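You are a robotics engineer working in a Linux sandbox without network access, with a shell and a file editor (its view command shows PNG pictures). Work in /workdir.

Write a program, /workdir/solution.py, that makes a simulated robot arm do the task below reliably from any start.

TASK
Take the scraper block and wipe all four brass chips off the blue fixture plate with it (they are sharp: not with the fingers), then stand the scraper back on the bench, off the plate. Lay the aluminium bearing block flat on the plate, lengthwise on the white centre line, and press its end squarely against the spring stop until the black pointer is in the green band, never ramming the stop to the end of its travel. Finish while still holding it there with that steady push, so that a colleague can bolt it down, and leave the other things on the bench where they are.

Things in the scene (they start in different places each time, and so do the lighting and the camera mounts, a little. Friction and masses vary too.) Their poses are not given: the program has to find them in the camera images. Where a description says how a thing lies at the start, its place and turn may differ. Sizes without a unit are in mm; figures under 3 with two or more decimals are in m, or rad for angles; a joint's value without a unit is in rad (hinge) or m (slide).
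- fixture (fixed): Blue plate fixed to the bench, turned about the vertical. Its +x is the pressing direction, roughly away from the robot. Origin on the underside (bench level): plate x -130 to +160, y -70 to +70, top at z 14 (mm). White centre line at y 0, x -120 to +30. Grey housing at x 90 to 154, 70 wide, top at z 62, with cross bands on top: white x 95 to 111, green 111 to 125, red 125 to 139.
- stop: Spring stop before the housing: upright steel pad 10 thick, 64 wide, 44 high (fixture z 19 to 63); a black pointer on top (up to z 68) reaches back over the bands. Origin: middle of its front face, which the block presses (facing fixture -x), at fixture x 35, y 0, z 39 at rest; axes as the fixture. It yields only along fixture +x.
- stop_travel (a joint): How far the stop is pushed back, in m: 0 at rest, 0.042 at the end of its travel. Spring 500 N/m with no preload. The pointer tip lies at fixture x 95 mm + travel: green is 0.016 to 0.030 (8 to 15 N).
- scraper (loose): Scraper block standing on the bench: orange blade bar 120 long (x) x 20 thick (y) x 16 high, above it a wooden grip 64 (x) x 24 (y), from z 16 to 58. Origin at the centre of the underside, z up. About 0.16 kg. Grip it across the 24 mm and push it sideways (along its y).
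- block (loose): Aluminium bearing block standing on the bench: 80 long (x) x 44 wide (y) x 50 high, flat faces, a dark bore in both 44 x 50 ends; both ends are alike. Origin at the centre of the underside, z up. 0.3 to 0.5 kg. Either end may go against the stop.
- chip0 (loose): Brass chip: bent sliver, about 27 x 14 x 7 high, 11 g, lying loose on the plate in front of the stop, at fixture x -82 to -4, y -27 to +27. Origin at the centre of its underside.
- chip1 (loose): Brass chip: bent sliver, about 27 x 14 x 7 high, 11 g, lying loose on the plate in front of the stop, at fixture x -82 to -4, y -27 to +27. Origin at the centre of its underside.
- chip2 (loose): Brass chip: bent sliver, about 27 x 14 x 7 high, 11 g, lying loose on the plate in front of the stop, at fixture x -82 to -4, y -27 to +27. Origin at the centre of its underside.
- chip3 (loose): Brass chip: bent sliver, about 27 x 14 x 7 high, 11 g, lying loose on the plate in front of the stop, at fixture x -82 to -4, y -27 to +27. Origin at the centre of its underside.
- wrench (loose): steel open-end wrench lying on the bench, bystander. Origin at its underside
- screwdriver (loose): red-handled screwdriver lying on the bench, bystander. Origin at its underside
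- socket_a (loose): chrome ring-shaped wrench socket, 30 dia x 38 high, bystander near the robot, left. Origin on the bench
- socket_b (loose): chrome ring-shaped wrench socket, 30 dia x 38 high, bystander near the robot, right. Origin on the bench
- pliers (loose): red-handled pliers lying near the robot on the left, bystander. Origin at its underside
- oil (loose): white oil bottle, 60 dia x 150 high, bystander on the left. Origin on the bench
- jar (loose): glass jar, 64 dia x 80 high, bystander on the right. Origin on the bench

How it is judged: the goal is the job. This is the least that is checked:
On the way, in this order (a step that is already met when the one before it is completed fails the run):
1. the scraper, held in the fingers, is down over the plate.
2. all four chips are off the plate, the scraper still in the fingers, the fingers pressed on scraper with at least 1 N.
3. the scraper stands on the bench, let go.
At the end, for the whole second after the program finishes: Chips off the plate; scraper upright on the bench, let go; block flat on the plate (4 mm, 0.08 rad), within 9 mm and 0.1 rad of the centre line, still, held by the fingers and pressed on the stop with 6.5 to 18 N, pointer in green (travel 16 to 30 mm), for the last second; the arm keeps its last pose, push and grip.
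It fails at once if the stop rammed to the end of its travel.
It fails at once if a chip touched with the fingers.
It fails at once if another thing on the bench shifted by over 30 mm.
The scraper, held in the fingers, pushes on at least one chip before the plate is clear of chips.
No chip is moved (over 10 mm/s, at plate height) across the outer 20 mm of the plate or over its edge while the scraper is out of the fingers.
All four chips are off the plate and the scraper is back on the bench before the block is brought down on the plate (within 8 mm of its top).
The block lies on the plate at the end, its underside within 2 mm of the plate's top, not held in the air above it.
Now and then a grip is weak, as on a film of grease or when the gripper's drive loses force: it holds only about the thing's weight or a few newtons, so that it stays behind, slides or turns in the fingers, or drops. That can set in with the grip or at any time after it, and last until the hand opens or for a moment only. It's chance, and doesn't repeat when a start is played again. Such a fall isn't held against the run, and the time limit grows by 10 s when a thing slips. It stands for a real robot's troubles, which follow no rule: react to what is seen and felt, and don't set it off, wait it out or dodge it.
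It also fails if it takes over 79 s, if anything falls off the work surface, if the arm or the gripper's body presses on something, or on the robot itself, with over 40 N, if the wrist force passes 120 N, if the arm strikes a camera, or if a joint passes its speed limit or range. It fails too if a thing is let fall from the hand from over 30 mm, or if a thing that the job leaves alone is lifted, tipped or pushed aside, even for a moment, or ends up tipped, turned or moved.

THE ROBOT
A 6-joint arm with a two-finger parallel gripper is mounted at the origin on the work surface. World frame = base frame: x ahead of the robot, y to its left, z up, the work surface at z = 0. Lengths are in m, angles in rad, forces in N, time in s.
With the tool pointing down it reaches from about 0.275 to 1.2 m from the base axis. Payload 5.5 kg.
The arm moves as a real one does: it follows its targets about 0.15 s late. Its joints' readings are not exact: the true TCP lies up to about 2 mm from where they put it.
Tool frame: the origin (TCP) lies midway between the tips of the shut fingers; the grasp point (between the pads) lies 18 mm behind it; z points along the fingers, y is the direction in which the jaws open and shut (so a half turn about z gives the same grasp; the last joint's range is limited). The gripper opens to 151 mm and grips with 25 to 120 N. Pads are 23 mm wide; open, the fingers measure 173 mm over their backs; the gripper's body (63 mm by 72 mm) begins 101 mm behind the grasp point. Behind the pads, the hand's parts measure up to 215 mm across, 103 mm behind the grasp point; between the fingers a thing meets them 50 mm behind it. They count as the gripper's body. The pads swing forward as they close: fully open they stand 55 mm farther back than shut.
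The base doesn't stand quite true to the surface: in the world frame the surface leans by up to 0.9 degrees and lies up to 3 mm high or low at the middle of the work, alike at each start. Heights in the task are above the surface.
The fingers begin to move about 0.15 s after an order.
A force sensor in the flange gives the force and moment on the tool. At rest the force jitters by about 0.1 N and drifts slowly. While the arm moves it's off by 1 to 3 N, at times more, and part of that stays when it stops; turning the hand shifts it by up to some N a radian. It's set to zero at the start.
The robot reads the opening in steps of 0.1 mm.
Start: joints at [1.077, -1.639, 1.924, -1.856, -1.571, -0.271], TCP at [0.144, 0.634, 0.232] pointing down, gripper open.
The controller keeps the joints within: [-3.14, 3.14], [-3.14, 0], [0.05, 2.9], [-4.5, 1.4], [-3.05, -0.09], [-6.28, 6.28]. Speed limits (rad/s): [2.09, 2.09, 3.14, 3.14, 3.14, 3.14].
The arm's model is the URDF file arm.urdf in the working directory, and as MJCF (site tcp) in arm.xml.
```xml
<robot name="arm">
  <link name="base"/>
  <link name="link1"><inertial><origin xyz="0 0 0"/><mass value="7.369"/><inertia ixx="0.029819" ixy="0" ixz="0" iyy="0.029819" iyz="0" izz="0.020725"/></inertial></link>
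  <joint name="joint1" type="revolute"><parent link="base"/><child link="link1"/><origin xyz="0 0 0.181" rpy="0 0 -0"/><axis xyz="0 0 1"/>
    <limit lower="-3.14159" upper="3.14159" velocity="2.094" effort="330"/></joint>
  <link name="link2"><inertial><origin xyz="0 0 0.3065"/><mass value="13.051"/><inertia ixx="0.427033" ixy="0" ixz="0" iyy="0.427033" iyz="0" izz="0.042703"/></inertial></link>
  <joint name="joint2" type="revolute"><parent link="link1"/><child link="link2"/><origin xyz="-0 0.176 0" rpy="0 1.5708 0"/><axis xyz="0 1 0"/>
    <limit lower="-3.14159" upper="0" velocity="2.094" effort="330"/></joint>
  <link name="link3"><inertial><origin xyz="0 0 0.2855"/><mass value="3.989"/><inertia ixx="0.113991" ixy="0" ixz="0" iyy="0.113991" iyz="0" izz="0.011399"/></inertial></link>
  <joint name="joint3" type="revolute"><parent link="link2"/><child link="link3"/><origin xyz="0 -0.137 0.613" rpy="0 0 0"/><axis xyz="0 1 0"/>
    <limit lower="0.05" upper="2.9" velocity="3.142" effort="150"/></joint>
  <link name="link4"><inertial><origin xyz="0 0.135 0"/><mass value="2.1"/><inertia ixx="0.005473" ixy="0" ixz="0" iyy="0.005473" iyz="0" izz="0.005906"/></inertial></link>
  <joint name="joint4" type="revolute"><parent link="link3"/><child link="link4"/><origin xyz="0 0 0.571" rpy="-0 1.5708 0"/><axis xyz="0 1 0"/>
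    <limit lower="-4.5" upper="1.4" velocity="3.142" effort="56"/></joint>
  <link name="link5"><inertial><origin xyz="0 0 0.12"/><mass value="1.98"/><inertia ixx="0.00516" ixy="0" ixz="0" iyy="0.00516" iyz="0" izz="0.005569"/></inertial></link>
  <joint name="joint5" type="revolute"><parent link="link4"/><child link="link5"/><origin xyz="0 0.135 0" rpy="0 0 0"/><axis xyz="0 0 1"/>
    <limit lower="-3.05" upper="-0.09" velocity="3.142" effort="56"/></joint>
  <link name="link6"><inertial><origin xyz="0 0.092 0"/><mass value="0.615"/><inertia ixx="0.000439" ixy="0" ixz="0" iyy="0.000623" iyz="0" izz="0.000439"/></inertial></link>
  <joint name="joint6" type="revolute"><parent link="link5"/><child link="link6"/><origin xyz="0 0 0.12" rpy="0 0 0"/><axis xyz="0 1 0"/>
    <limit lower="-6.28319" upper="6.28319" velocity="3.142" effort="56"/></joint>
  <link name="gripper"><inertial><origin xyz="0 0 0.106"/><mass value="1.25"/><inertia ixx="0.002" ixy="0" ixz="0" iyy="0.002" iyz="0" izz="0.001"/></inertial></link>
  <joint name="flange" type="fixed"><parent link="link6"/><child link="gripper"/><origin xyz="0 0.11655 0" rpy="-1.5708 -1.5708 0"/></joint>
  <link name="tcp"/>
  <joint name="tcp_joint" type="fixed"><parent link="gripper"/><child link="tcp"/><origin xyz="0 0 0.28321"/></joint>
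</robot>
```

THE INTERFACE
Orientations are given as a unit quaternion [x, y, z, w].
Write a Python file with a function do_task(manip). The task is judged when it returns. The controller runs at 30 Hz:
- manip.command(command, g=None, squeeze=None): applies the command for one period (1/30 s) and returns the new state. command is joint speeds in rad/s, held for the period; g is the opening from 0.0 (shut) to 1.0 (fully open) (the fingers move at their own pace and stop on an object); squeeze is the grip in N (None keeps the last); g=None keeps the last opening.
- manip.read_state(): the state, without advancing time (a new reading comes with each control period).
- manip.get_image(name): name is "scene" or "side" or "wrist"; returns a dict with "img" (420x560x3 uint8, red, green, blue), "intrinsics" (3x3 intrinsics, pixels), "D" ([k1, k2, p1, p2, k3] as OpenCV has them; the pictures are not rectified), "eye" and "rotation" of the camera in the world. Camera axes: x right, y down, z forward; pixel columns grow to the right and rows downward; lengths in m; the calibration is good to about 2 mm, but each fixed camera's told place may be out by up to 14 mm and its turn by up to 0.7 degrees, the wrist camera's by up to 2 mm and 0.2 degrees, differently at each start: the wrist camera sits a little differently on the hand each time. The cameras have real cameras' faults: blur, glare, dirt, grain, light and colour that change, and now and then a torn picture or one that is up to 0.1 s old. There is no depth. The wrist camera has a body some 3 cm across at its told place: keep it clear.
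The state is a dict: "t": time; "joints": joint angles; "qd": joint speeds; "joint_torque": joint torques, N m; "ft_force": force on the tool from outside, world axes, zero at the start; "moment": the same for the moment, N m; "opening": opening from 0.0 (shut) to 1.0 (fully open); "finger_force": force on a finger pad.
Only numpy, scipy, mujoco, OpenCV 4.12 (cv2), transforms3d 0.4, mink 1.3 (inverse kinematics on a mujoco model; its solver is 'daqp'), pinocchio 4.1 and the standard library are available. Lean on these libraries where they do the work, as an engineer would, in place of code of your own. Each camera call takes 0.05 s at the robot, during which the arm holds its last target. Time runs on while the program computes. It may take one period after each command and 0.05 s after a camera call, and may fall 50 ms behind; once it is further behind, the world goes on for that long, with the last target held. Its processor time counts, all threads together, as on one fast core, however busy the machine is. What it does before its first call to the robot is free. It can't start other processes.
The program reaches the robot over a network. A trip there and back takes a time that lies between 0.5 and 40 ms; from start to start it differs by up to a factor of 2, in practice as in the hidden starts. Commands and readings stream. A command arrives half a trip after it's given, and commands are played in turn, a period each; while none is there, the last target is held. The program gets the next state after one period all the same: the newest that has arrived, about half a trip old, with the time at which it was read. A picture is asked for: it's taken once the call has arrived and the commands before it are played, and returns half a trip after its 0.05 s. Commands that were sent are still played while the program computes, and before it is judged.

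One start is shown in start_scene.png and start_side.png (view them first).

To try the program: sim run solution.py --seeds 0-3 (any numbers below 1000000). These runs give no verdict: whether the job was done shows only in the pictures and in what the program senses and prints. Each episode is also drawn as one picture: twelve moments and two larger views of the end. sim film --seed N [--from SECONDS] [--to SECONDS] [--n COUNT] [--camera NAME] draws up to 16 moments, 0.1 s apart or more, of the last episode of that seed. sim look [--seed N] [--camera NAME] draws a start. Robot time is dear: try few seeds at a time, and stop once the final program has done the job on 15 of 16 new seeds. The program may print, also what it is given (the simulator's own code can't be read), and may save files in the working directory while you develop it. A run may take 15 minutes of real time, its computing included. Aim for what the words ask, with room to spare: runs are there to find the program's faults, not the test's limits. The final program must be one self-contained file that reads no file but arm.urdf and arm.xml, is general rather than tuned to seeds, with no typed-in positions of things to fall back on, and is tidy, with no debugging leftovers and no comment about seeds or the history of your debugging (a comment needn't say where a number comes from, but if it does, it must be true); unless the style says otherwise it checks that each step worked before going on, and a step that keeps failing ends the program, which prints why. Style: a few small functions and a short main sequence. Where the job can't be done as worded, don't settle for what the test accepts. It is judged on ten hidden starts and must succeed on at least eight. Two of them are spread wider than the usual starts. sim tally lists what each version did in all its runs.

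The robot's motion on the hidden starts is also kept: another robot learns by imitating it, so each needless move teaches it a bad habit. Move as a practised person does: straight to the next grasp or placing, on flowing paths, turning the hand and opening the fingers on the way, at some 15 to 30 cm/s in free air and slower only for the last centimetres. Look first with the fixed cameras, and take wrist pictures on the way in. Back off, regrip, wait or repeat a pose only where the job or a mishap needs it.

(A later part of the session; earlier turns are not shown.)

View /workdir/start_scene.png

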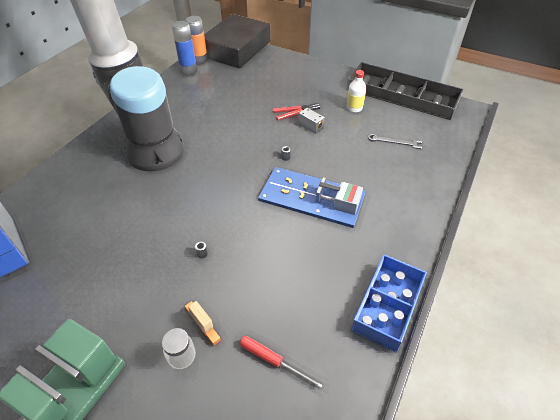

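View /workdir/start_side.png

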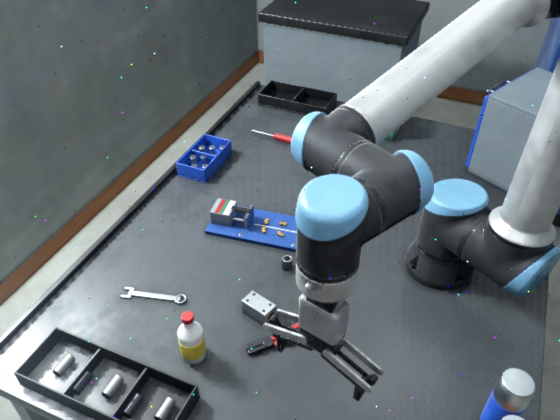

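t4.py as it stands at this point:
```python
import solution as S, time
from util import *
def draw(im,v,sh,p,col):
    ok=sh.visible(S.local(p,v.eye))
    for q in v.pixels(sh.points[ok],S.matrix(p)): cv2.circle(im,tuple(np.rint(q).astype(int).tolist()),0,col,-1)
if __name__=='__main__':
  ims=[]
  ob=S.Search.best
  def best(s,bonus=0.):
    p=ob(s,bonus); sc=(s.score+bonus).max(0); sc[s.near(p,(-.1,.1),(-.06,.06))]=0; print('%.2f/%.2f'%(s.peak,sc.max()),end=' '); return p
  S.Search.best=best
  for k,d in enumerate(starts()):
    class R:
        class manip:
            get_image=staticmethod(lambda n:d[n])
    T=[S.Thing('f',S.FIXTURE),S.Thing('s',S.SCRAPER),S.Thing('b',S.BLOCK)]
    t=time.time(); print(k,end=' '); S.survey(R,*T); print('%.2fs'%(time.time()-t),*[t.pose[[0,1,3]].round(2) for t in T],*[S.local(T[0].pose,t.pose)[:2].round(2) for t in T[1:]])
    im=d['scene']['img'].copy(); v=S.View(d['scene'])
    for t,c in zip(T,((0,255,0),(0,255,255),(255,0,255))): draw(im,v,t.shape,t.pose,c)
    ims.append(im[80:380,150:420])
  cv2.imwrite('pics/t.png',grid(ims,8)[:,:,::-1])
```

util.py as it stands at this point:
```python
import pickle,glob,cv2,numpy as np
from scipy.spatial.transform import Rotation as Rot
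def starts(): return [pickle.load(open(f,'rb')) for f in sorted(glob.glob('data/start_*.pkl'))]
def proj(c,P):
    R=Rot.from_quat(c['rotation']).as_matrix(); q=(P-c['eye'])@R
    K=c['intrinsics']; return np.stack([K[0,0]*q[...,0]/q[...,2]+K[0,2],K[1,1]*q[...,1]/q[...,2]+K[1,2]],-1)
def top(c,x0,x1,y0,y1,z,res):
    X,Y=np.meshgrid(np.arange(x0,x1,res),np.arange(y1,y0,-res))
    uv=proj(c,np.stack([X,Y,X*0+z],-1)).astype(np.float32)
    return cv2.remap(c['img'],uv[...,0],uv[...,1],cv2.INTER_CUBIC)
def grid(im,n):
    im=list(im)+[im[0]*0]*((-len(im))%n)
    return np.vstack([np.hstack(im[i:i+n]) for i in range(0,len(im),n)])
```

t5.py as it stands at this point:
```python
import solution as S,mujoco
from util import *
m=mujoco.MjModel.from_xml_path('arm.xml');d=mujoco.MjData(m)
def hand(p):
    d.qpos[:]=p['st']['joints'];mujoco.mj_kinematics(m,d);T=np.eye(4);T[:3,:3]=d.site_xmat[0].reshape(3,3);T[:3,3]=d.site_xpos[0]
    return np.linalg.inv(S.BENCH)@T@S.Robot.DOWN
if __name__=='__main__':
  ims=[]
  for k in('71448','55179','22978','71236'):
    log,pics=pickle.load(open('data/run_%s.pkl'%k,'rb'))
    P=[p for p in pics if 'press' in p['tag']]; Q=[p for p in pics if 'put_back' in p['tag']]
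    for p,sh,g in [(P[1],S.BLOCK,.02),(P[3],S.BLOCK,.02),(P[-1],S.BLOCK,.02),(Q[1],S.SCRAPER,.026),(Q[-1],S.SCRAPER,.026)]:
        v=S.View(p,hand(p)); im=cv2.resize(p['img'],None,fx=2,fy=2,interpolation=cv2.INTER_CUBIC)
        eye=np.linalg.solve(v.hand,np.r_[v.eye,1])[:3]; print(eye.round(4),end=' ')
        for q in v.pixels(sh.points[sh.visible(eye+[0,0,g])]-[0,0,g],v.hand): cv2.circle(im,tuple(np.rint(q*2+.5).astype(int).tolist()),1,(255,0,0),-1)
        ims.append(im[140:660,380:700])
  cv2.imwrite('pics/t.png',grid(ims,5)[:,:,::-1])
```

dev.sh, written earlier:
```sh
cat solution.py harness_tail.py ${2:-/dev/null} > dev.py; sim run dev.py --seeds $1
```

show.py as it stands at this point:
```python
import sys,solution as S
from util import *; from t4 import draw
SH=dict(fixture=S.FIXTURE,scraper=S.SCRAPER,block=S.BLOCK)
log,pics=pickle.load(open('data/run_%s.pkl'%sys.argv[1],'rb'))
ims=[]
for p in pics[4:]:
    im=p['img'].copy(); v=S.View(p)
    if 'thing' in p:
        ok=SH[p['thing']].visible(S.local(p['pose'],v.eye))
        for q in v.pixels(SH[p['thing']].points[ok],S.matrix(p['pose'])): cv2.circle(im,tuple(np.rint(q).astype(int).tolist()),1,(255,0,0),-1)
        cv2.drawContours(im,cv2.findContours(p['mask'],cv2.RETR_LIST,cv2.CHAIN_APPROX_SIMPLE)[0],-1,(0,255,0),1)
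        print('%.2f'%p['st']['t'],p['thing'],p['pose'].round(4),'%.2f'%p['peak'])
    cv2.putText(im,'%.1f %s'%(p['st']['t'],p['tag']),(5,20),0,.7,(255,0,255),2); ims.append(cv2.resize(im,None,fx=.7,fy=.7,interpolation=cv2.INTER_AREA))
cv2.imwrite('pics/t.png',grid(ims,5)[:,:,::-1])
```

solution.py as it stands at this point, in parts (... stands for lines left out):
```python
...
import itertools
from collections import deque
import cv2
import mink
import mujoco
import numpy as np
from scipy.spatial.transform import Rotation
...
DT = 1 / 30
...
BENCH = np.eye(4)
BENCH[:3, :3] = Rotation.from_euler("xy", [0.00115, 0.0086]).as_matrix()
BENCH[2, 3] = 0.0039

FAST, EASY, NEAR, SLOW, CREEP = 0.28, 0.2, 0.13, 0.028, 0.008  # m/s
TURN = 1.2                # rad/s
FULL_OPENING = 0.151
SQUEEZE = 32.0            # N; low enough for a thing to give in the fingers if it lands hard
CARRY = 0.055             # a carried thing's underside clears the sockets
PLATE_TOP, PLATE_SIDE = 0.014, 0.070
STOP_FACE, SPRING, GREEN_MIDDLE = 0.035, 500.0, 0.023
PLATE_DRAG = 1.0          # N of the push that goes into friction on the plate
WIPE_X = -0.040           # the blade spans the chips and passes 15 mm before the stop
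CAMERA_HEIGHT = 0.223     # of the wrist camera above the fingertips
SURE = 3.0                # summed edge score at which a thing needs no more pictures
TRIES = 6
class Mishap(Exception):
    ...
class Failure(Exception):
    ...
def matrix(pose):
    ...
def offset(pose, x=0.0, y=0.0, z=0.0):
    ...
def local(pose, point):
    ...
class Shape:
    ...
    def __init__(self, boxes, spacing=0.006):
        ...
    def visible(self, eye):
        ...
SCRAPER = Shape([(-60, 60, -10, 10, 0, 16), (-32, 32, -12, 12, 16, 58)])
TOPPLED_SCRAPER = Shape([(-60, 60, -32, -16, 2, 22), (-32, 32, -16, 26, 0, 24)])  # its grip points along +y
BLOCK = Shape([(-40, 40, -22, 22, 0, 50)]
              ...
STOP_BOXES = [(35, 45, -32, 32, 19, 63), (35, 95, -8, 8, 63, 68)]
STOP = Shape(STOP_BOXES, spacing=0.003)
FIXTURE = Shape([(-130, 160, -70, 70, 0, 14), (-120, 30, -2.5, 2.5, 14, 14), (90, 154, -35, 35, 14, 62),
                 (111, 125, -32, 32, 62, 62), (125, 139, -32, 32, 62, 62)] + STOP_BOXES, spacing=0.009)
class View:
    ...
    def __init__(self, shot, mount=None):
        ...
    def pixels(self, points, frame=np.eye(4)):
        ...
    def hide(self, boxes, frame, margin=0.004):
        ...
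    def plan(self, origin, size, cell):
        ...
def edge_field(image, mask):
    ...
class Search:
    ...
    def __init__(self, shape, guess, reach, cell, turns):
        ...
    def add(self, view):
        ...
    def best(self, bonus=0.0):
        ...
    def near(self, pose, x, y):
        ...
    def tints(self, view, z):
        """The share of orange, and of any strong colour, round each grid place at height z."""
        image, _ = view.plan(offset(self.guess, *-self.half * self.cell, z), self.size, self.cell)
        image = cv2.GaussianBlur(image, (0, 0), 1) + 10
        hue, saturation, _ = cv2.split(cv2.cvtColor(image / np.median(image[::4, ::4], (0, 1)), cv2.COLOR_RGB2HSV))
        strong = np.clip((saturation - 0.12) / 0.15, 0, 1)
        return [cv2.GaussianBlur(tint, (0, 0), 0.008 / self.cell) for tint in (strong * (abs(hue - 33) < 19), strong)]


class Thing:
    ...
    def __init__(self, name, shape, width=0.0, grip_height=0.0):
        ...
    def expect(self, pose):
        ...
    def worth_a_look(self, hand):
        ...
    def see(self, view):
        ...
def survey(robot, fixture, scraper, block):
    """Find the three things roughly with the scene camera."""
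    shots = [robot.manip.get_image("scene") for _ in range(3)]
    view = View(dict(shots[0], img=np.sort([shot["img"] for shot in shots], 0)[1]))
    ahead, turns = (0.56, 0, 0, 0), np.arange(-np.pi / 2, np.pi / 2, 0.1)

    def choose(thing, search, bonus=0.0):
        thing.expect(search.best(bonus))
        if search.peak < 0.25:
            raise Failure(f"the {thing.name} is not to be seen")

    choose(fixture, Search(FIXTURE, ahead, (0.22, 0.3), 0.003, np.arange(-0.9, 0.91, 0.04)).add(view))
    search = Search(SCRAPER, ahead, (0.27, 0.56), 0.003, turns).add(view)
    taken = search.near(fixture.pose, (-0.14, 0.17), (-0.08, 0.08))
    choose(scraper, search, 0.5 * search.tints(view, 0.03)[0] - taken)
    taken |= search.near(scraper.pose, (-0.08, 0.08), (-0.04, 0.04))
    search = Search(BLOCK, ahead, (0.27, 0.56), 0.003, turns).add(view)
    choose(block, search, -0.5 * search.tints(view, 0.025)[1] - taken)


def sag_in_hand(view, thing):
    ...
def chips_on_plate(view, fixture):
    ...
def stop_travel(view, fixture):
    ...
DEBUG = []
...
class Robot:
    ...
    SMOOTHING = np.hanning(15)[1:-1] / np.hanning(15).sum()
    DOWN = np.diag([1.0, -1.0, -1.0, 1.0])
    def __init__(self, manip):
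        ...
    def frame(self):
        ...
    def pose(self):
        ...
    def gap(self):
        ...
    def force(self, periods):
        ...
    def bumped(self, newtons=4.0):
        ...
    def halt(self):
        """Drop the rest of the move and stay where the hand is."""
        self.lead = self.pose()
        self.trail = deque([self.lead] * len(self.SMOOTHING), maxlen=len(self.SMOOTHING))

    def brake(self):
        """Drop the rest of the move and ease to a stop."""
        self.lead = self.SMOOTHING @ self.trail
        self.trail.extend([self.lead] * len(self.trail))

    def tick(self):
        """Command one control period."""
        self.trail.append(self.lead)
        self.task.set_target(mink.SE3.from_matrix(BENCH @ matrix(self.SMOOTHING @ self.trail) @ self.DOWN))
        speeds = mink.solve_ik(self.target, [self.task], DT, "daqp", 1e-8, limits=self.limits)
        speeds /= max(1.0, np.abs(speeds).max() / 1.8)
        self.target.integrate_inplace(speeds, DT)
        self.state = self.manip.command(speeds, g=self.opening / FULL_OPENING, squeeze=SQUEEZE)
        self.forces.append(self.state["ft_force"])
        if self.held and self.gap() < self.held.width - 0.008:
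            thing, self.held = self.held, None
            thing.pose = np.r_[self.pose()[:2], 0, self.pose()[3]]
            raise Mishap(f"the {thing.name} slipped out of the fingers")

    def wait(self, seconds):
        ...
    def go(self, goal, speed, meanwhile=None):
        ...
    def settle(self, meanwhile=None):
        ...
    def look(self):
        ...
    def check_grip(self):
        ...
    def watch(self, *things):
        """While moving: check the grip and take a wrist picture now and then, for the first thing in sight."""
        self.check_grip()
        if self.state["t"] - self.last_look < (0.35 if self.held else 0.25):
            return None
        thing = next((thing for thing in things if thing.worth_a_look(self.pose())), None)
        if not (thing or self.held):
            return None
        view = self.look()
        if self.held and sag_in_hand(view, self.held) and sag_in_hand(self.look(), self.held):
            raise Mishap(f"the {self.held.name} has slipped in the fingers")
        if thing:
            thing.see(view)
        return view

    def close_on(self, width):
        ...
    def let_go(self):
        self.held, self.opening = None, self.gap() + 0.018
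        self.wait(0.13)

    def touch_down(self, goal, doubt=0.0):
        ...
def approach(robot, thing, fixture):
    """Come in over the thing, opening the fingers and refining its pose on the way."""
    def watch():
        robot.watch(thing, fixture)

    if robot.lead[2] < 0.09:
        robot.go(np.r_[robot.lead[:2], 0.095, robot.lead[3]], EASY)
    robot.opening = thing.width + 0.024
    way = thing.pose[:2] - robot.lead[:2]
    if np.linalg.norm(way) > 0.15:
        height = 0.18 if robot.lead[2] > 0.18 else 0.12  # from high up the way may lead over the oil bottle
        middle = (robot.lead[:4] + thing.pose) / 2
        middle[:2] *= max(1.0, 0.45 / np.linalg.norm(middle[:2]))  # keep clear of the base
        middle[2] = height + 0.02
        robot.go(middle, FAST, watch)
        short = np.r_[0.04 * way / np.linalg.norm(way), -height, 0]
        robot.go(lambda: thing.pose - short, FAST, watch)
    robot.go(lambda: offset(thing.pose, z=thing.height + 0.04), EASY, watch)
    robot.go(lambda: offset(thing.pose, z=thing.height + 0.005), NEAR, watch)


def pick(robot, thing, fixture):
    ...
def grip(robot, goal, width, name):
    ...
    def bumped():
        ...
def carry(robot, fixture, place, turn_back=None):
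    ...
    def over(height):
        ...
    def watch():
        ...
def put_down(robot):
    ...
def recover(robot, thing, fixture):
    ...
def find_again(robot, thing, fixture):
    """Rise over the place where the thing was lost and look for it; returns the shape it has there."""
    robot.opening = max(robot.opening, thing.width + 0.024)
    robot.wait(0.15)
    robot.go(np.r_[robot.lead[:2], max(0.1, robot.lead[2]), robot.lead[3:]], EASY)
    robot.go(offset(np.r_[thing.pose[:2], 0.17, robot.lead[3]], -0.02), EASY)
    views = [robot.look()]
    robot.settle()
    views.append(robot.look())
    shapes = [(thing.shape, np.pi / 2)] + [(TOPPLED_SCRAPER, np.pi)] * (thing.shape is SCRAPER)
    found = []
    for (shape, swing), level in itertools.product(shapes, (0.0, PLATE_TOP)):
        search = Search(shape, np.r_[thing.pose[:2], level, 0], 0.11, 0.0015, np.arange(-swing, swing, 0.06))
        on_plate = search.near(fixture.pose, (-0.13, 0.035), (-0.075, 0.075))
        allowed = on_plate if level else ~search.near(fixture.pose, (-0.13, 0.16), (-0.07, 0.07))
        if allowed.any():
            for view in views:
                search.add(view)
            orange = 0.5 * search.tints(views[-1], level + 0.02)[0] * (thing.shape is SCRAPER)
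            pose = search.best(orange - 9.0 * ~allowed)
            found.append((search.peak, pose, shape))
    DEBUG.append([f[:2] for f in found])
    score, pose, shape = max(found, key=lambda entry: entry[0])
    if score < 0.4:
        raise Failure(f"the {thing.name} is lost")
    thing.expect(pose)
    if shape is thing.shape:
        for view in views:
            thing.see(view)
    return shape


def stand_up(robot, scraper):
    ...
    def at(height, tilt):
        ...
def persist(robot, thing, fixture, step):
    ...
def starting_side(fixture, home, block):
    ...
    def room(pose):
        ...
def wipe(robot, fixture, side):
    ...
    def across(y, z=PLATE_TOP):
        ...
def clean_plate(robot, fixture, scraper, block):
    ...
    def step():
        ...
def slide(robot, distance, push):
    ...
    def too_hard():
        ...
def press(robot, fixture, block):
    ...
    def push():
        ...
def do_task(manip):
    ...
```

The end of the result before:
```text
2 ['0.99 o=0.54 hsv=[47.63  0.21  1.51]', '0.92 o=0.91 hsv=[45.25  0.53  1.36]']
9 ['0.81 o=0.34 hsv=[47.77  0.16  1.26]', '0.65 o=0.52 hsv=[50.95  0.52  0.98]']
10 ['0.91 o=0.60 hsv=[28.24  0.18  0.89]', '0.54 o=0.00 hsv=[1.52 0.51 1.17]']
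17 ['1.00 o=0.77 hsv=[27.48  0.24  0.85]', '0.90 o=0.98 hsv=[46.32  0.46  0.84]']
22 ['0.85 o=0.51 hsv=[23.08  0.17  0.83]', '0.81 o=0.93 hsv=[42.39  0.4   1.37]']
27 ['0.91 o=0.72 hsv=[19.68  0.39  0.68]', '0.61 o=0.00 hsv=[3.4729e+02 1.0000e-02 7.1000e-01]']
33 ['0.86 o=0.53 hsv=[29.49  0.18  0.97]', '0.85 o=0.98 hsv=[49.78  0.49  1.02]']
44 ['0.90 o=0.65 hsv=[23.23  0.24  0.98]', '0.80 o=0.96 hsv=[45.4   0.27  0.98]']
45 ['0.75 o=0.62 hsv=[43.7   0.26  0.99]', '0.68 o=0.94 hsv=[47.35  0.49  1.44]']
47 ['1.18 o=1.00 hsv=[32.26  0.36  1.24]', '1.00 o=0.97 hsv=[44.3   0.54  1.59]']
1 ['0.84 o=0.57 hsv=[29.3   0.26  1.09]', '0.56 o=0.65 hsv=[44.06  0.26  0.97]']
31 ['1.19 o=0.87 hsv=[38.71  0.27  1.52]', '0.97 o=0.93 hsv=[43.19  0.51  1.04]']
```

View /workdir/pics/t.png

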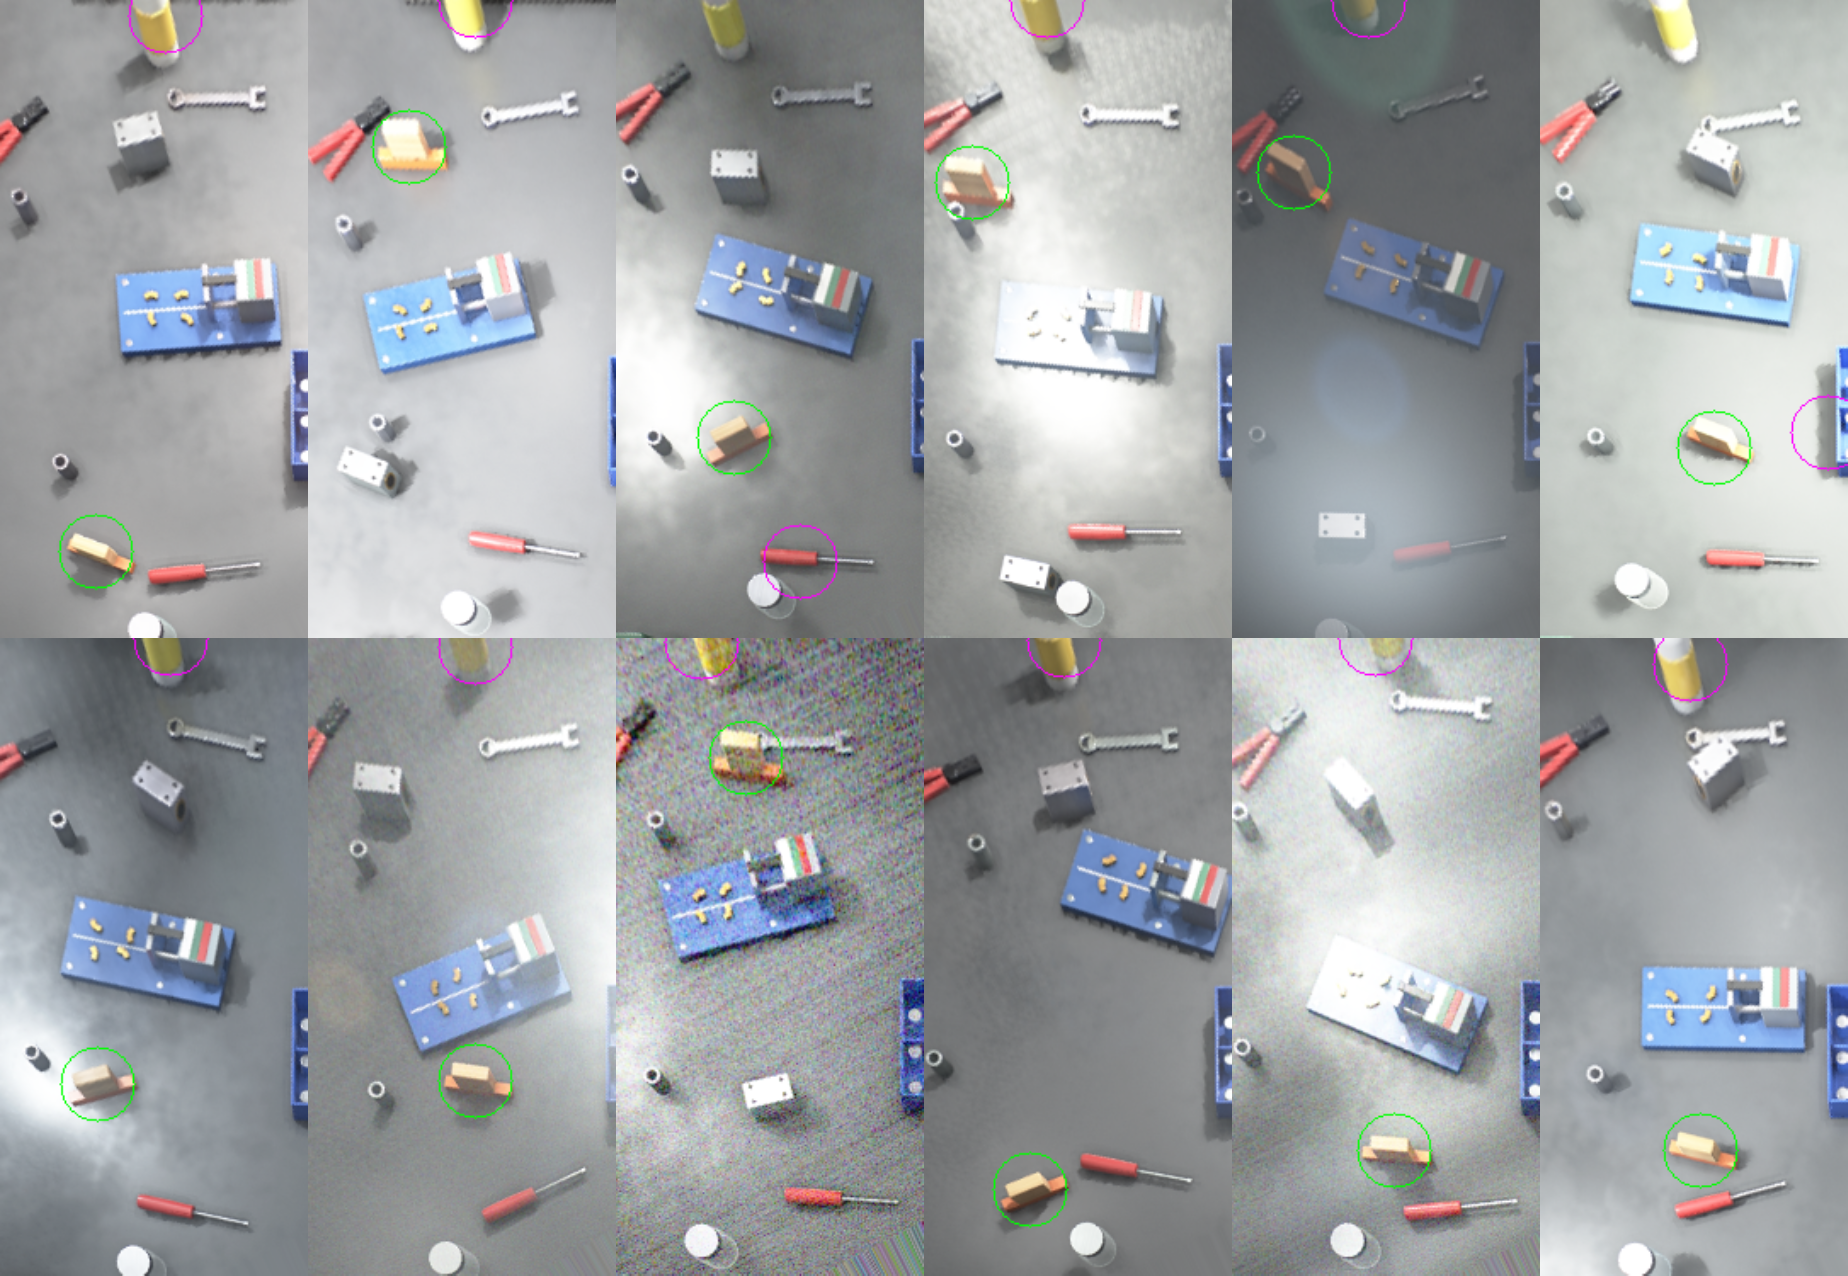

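```bash
cd /workdir; python - <<'E'
s=open('solution.py').read()
def rep(a,b):
    global s
    assert a in s,a
    s=s.replace(a,b)
rep('''        return [cv2.GaussianBlur(tint, (0, 0), 0.008 / self.cell) for tint in (strong * (abs(hue - 33) < 19), strong)]
''','''        orange, coloured = (cv2.GaussianBlur(tint, (0, 0), 0.01 / self.cell)
                            for tint in (strong * (abs(hue - 26) < 14), strong))
        return np.minimum(orange / 0.2, 1), coloured
''')
rep("The share of orange, and of any strong colour, round each grid place at height z.","How much orange, and how much of any strong colour, shows round each grid place at height z (0 to 1).")
rep("0.5 * search.tints(view, 0.03)[0]","0.3 * search.tints(view, 0.02)[0]")
rep("orange = 0.5 * search.tints","orange = 0.3 * search.tints")
rep("thing.width + 0.024","thing.width + PLAY")
rep("self.gap() + 0.018","self.gap() + PLAY")
rep("SQUEEZE = 32.0 ","PLAY = 0.018              # how much wider than a thing the fingers open\nSQUEEZE = 32.0 ")
rep('''        self.task.set_target(mink.SE3.from_matrix(BENCH @ matrix(self.SMOOTHING @ self.trail) @ self.DOWN))
''','''        pose = self.SMOOTHING @ self.trail
        aim, self.smooth = pose + self.ahead * (pose - self.smooth), pose
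        self.ahead = max(0.0, self.ahead - 0.22)
        self.task.set_target(mink.SE3.from_matrix(BENCH @ matrix(aim) @ self.DOWN))
''')
rep('''        self.lead = self.pose()
        self.trail =''','''        self.lead = self.smooth = self.pose()
        self.ahead = 0.0  # periods by which the target runs ahead, to bridge the pause that a picture takes
        self.trail =''')
rep("        self.lead = self.SMOOTHING @ self.trail\n","        self.lead = self.smooth\n")
rep('''            return None
        view = self.look()
''','''            return None
        self.ahead += 0.9
        self.tick()
        view = self.look()
        self.ahead += 0.9
''')
rep("(0.35 if self.held else 0.25)","(0.35 if self.held else 0.22)")
open('solution.py','w').write(s)
E
python t4.py | cut -d' ' -f1-4 | paste - - - -; sh dev.sh 16,17,28,29,40,41
```

```text
0 0.69/0.25 0.98/0.52 0.56/0.30	1 0.47/0.22 0.86/0.47 0.44/0.32	2 0.76/0.30 1.03/0.57 0.59/0.33	3 0.73/0.29 1.06/0.56 0.56/0.36
4 0.47/0.24 0.81/0.59 0.51/0.29	5 0.76/0.30 1.02/0.55 0.59/0.35	6 0.75/0.29 1.09/0.62 0.60/0.30	7 0.62/0.23 0.97/0.51 0.48/0.28
8 0.54/0.28 0.93/0.55 0.60/0.32	9 0.72/0.26 0.94/0.56 0.63/0.37	10 0.67/0.26 0.91/0.54 0.62/0.30	11 0.75/0.31 1.07/0.56 0.65/0.39
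12 0.75/0.28 1.07/0.56 0.63/0.38	13 0.63/0.34 1.02/0.55 0.56/0.36	14 0.59/0.23 0.87/0.52 0.55/0.25	15 0.75/0.28 1.03/0.53 0.70/0.30
16 0.72/0.25 1.05/0.51 0.60/0.31	17 0.53/0.24 0.91/0.56 0.56/0.31	18 0.76/0.28 0.97/0.57 0.67/0.30	19 0.70/0.29 1.03/0.55 0.61/0.34
20 0.77/0.28 1.04/0.60 0.63/0.42	21 0.75/0.28 1.03/0.58 0.62/0.33	22 0.66/0.25 0.91/0.50 0.54/0.28	23 0.77/0.31 1.06/0.54 0.62/0.31
24 0.76/0.29 1.04/0.54 0.64/0.30	25 0.74/0.33 1.06/0.56 0.58/0.45	26 0.77/0.28 1.05/0.68 0.68/0.36	27 0.74/0.27 0.95/0.61 0.64/0.31
28 0.75/0.28 1.03/0.58 0.58/0.35	29 0.69/0.25 0.99/0.54 0.55/0.34	30 0.74/0.31 1.03/0.61 0.70/0.32	31 0.77/0.33 1.05/0.61 0.64/0.35
32 0.65/0.32 0.92/0.56 0.63/0.40	33 0.70/0.26 0.90/0.55 0.54/0.32	34 0.71/0.28 1.03/0.56 0.68/0.38	35 0.69/0.29 0.93/0.51 0.57/0.28
36 0.77/0.27 0.99/0.62 0.71/0.30	37 0.57/0.30 1.01/0.52 0.61/0.39	38 0.75/0.31 1.01/0.61 0.68/0.31	39 0.73/0.27 1.00/0.79 0.68/0.28
40 0.56/0.24 0.93/0.52 0.52/0.35	41 0.72/0.29 1.06/0.59 0.63/0.31	42 0.75/0.27 1.06/0.65 0.67/0.36	43 0.62/0.25 0.96/0.52 0.54/0.35
44 0.64/0.24 0.87/0.50 0.52/0.28	45 0.46/0.17 0.74/0.51 0.45/0.22	46 0.75/0.30 1.09/0.56 0.55/0.31	47 0.68/0.29 0.98/0.57 0.60/0.34
seed 16: ran (27.2 s, 0.74 s of it while the program computed)
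  peaks (forces smoothed over 0.04 s; joint_speed as a share of its limit): {'wrist_N': 17.7, 'joint_speed': 0.33}
  printed:
    holding the block on the stop: 22 mm, 10.8 N
    (land scraper 0.000) (land scraper 0.000) (land block 0.000) (press 0.022 0.023 0.021 6.880)
    log 34343
seed 17: ran (24.66 s, 0.54 s of it while the program computed)
  peaks (forces smoothed over 0.04 s; joint_speed as a share of its limit): {'wrist_N': 17.85, 'joint_speed': 0.34}
  printed:
    holding the block on the stop: 22 mm, 10.9 N
    (land scraper 0.000) (land scraper 0.000) (land block 0.000) (press 0.022 0.022 0.020 6.577)
    log 39239
seed 28: ran (27.46 s, 0.57 s of it while the program computed)
  peaks (forces smoothed over 0.04 s; joint_speed as a share of its limit): {'wrist_N': 17.6, 'joint_speed': 0.32}
  printed:
    holding the block on the stop: 22 mm, 10.9 N
    (land scraper 0.000) (land scraper 0.000) (land block 0.000) (press 0.022 0.022 0.021 7.068)
    log 40486
seed 29: ran (30.3 s, 0.59 s of it while the program computed)
  peaks (forces smoothed over 0.04 s; joint_speed as a share of its limit): {'wrist_N': 17.92, 'joint_speed': 0.31}
  printed:
    7.3 s: the grip on the scraper has gone weak
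    holding the block on the stop: 22 mm, 11.0 N
    (land scraper -0.001) (land scraper -0.001) (land block 0.000) (press 0.022 0.023 0.021 5.614)
    log 17691
seed 40: ran (23.68 s, 0.43 s of it while the program computed)
  peaks (forces smoothed over 0.04 s; joint_speed as a share of its limit): {'wrist_N': 18.12, 'joint_speed': 0.27}
  printed:
    holding the block on the stop: 22 mm, 11.0 N
    (land scraper 0.000) (land scraper 0.000) (land block 0.000) (press 0.022 0.022 0.017 7.616)
    log 17410
seed 41: ran (24.33 s, 0.48 s of it while the program computed)
  peaks (forces smoothed over 0.04 s; joint_speed as a share of its limit): {'wrist_N': 19.25, 'joint_speed': 0.27}
  printed:
    holding the block on the stop: 22 mm, 11.0 N
    (land scraper 0.000) (land scraper 0.000) (land block 0.000) (press 0.022 0.022 0.019 5.253)
    log 27794
seed 16 drawn, picture: /workdir/pics/film_73_16.png
seed 17 drawn, picture: /workdir/pics/film_73_17.png
seed 28 drawn, picture: /workdir/pics/film_73_28.png
seed 29 drawn, picture: /workdir/pics/film_73_29.png
seed 40 drawn, picture: /workdir/pics/film_73_40.png
seed 41 drawn, picture: /workdir/pics/film_73_41.png
6 run
```

```bash
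cd /workdir; cat > ends.py <<'E'
import sys,glob,cv2,numpy as np,os
from util import grid
ims=[]
for s in sys.argv[1:]:
    f=max(glob.glob('pics/film_*_%s.png'%s),key=os.path.getmtime); im=cv2.imread(f)[675:].copy()
    im=np.hstack([im[:,110:480],im[80:,620:1120][:370].copy() if 0 else im[:,640:1100]]); cv2.putText(im,s,(5,40),0,1.2,(0,255,255),2); ims.append(cv2.resize(im,None,fx=.8,fy=.8,interpolation=cv2.INTER_AREA))
cv2.imwrite('pics/e.png',grid(ims,3))
E
python ends.py 16 17 28 29 40 41; cat > spd.py <<'E'
import sys
from util import *; from t5 import hand
ims=[]
for k in sys.argv[1:]:
    log,pics=pickle.load(open('data/run_%s.pkl'%k,'rb'))
    P=np.array([hand(dict(st=l))[:3,3] for l in log]); t=np.array([l['t'] for l in log]); v=np.linalg.norm(np.diff(P,axis=0),axis=1)/np.diff(t)
    im=np.full((400,1900,3),255,np.uint8)
    for y in(0,.1,.2,.3): cv2.line(im,(0,int(380-y*1000)),(1500,int(380-y*1000)),(200,200,200))
    cv2.polylines(im,[np.c_[t[1:]*50,380-v*1000].astype(np.int32)],False,(0,0,0)); cv2.polylines(im,[np.c_[t*50,380-P[:,2]*1400].astype(np.int32)],False,(255,0,0))
    cv2.polylines(im,[np.c_[1730-P[:,1]*330,380-P[:,0]*500].astype(np.int32)],False,(0,0,200)); ims.append(im)
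cv2.imwrite('pics/s.png',np.vstack(ims))
E
python spd.py 34343 39239 17691; python show.py 39239 >/dev/null
```

View /workdir/pics/e.png

View /workdir/pics/s.png

View /workdir/pics/t.png

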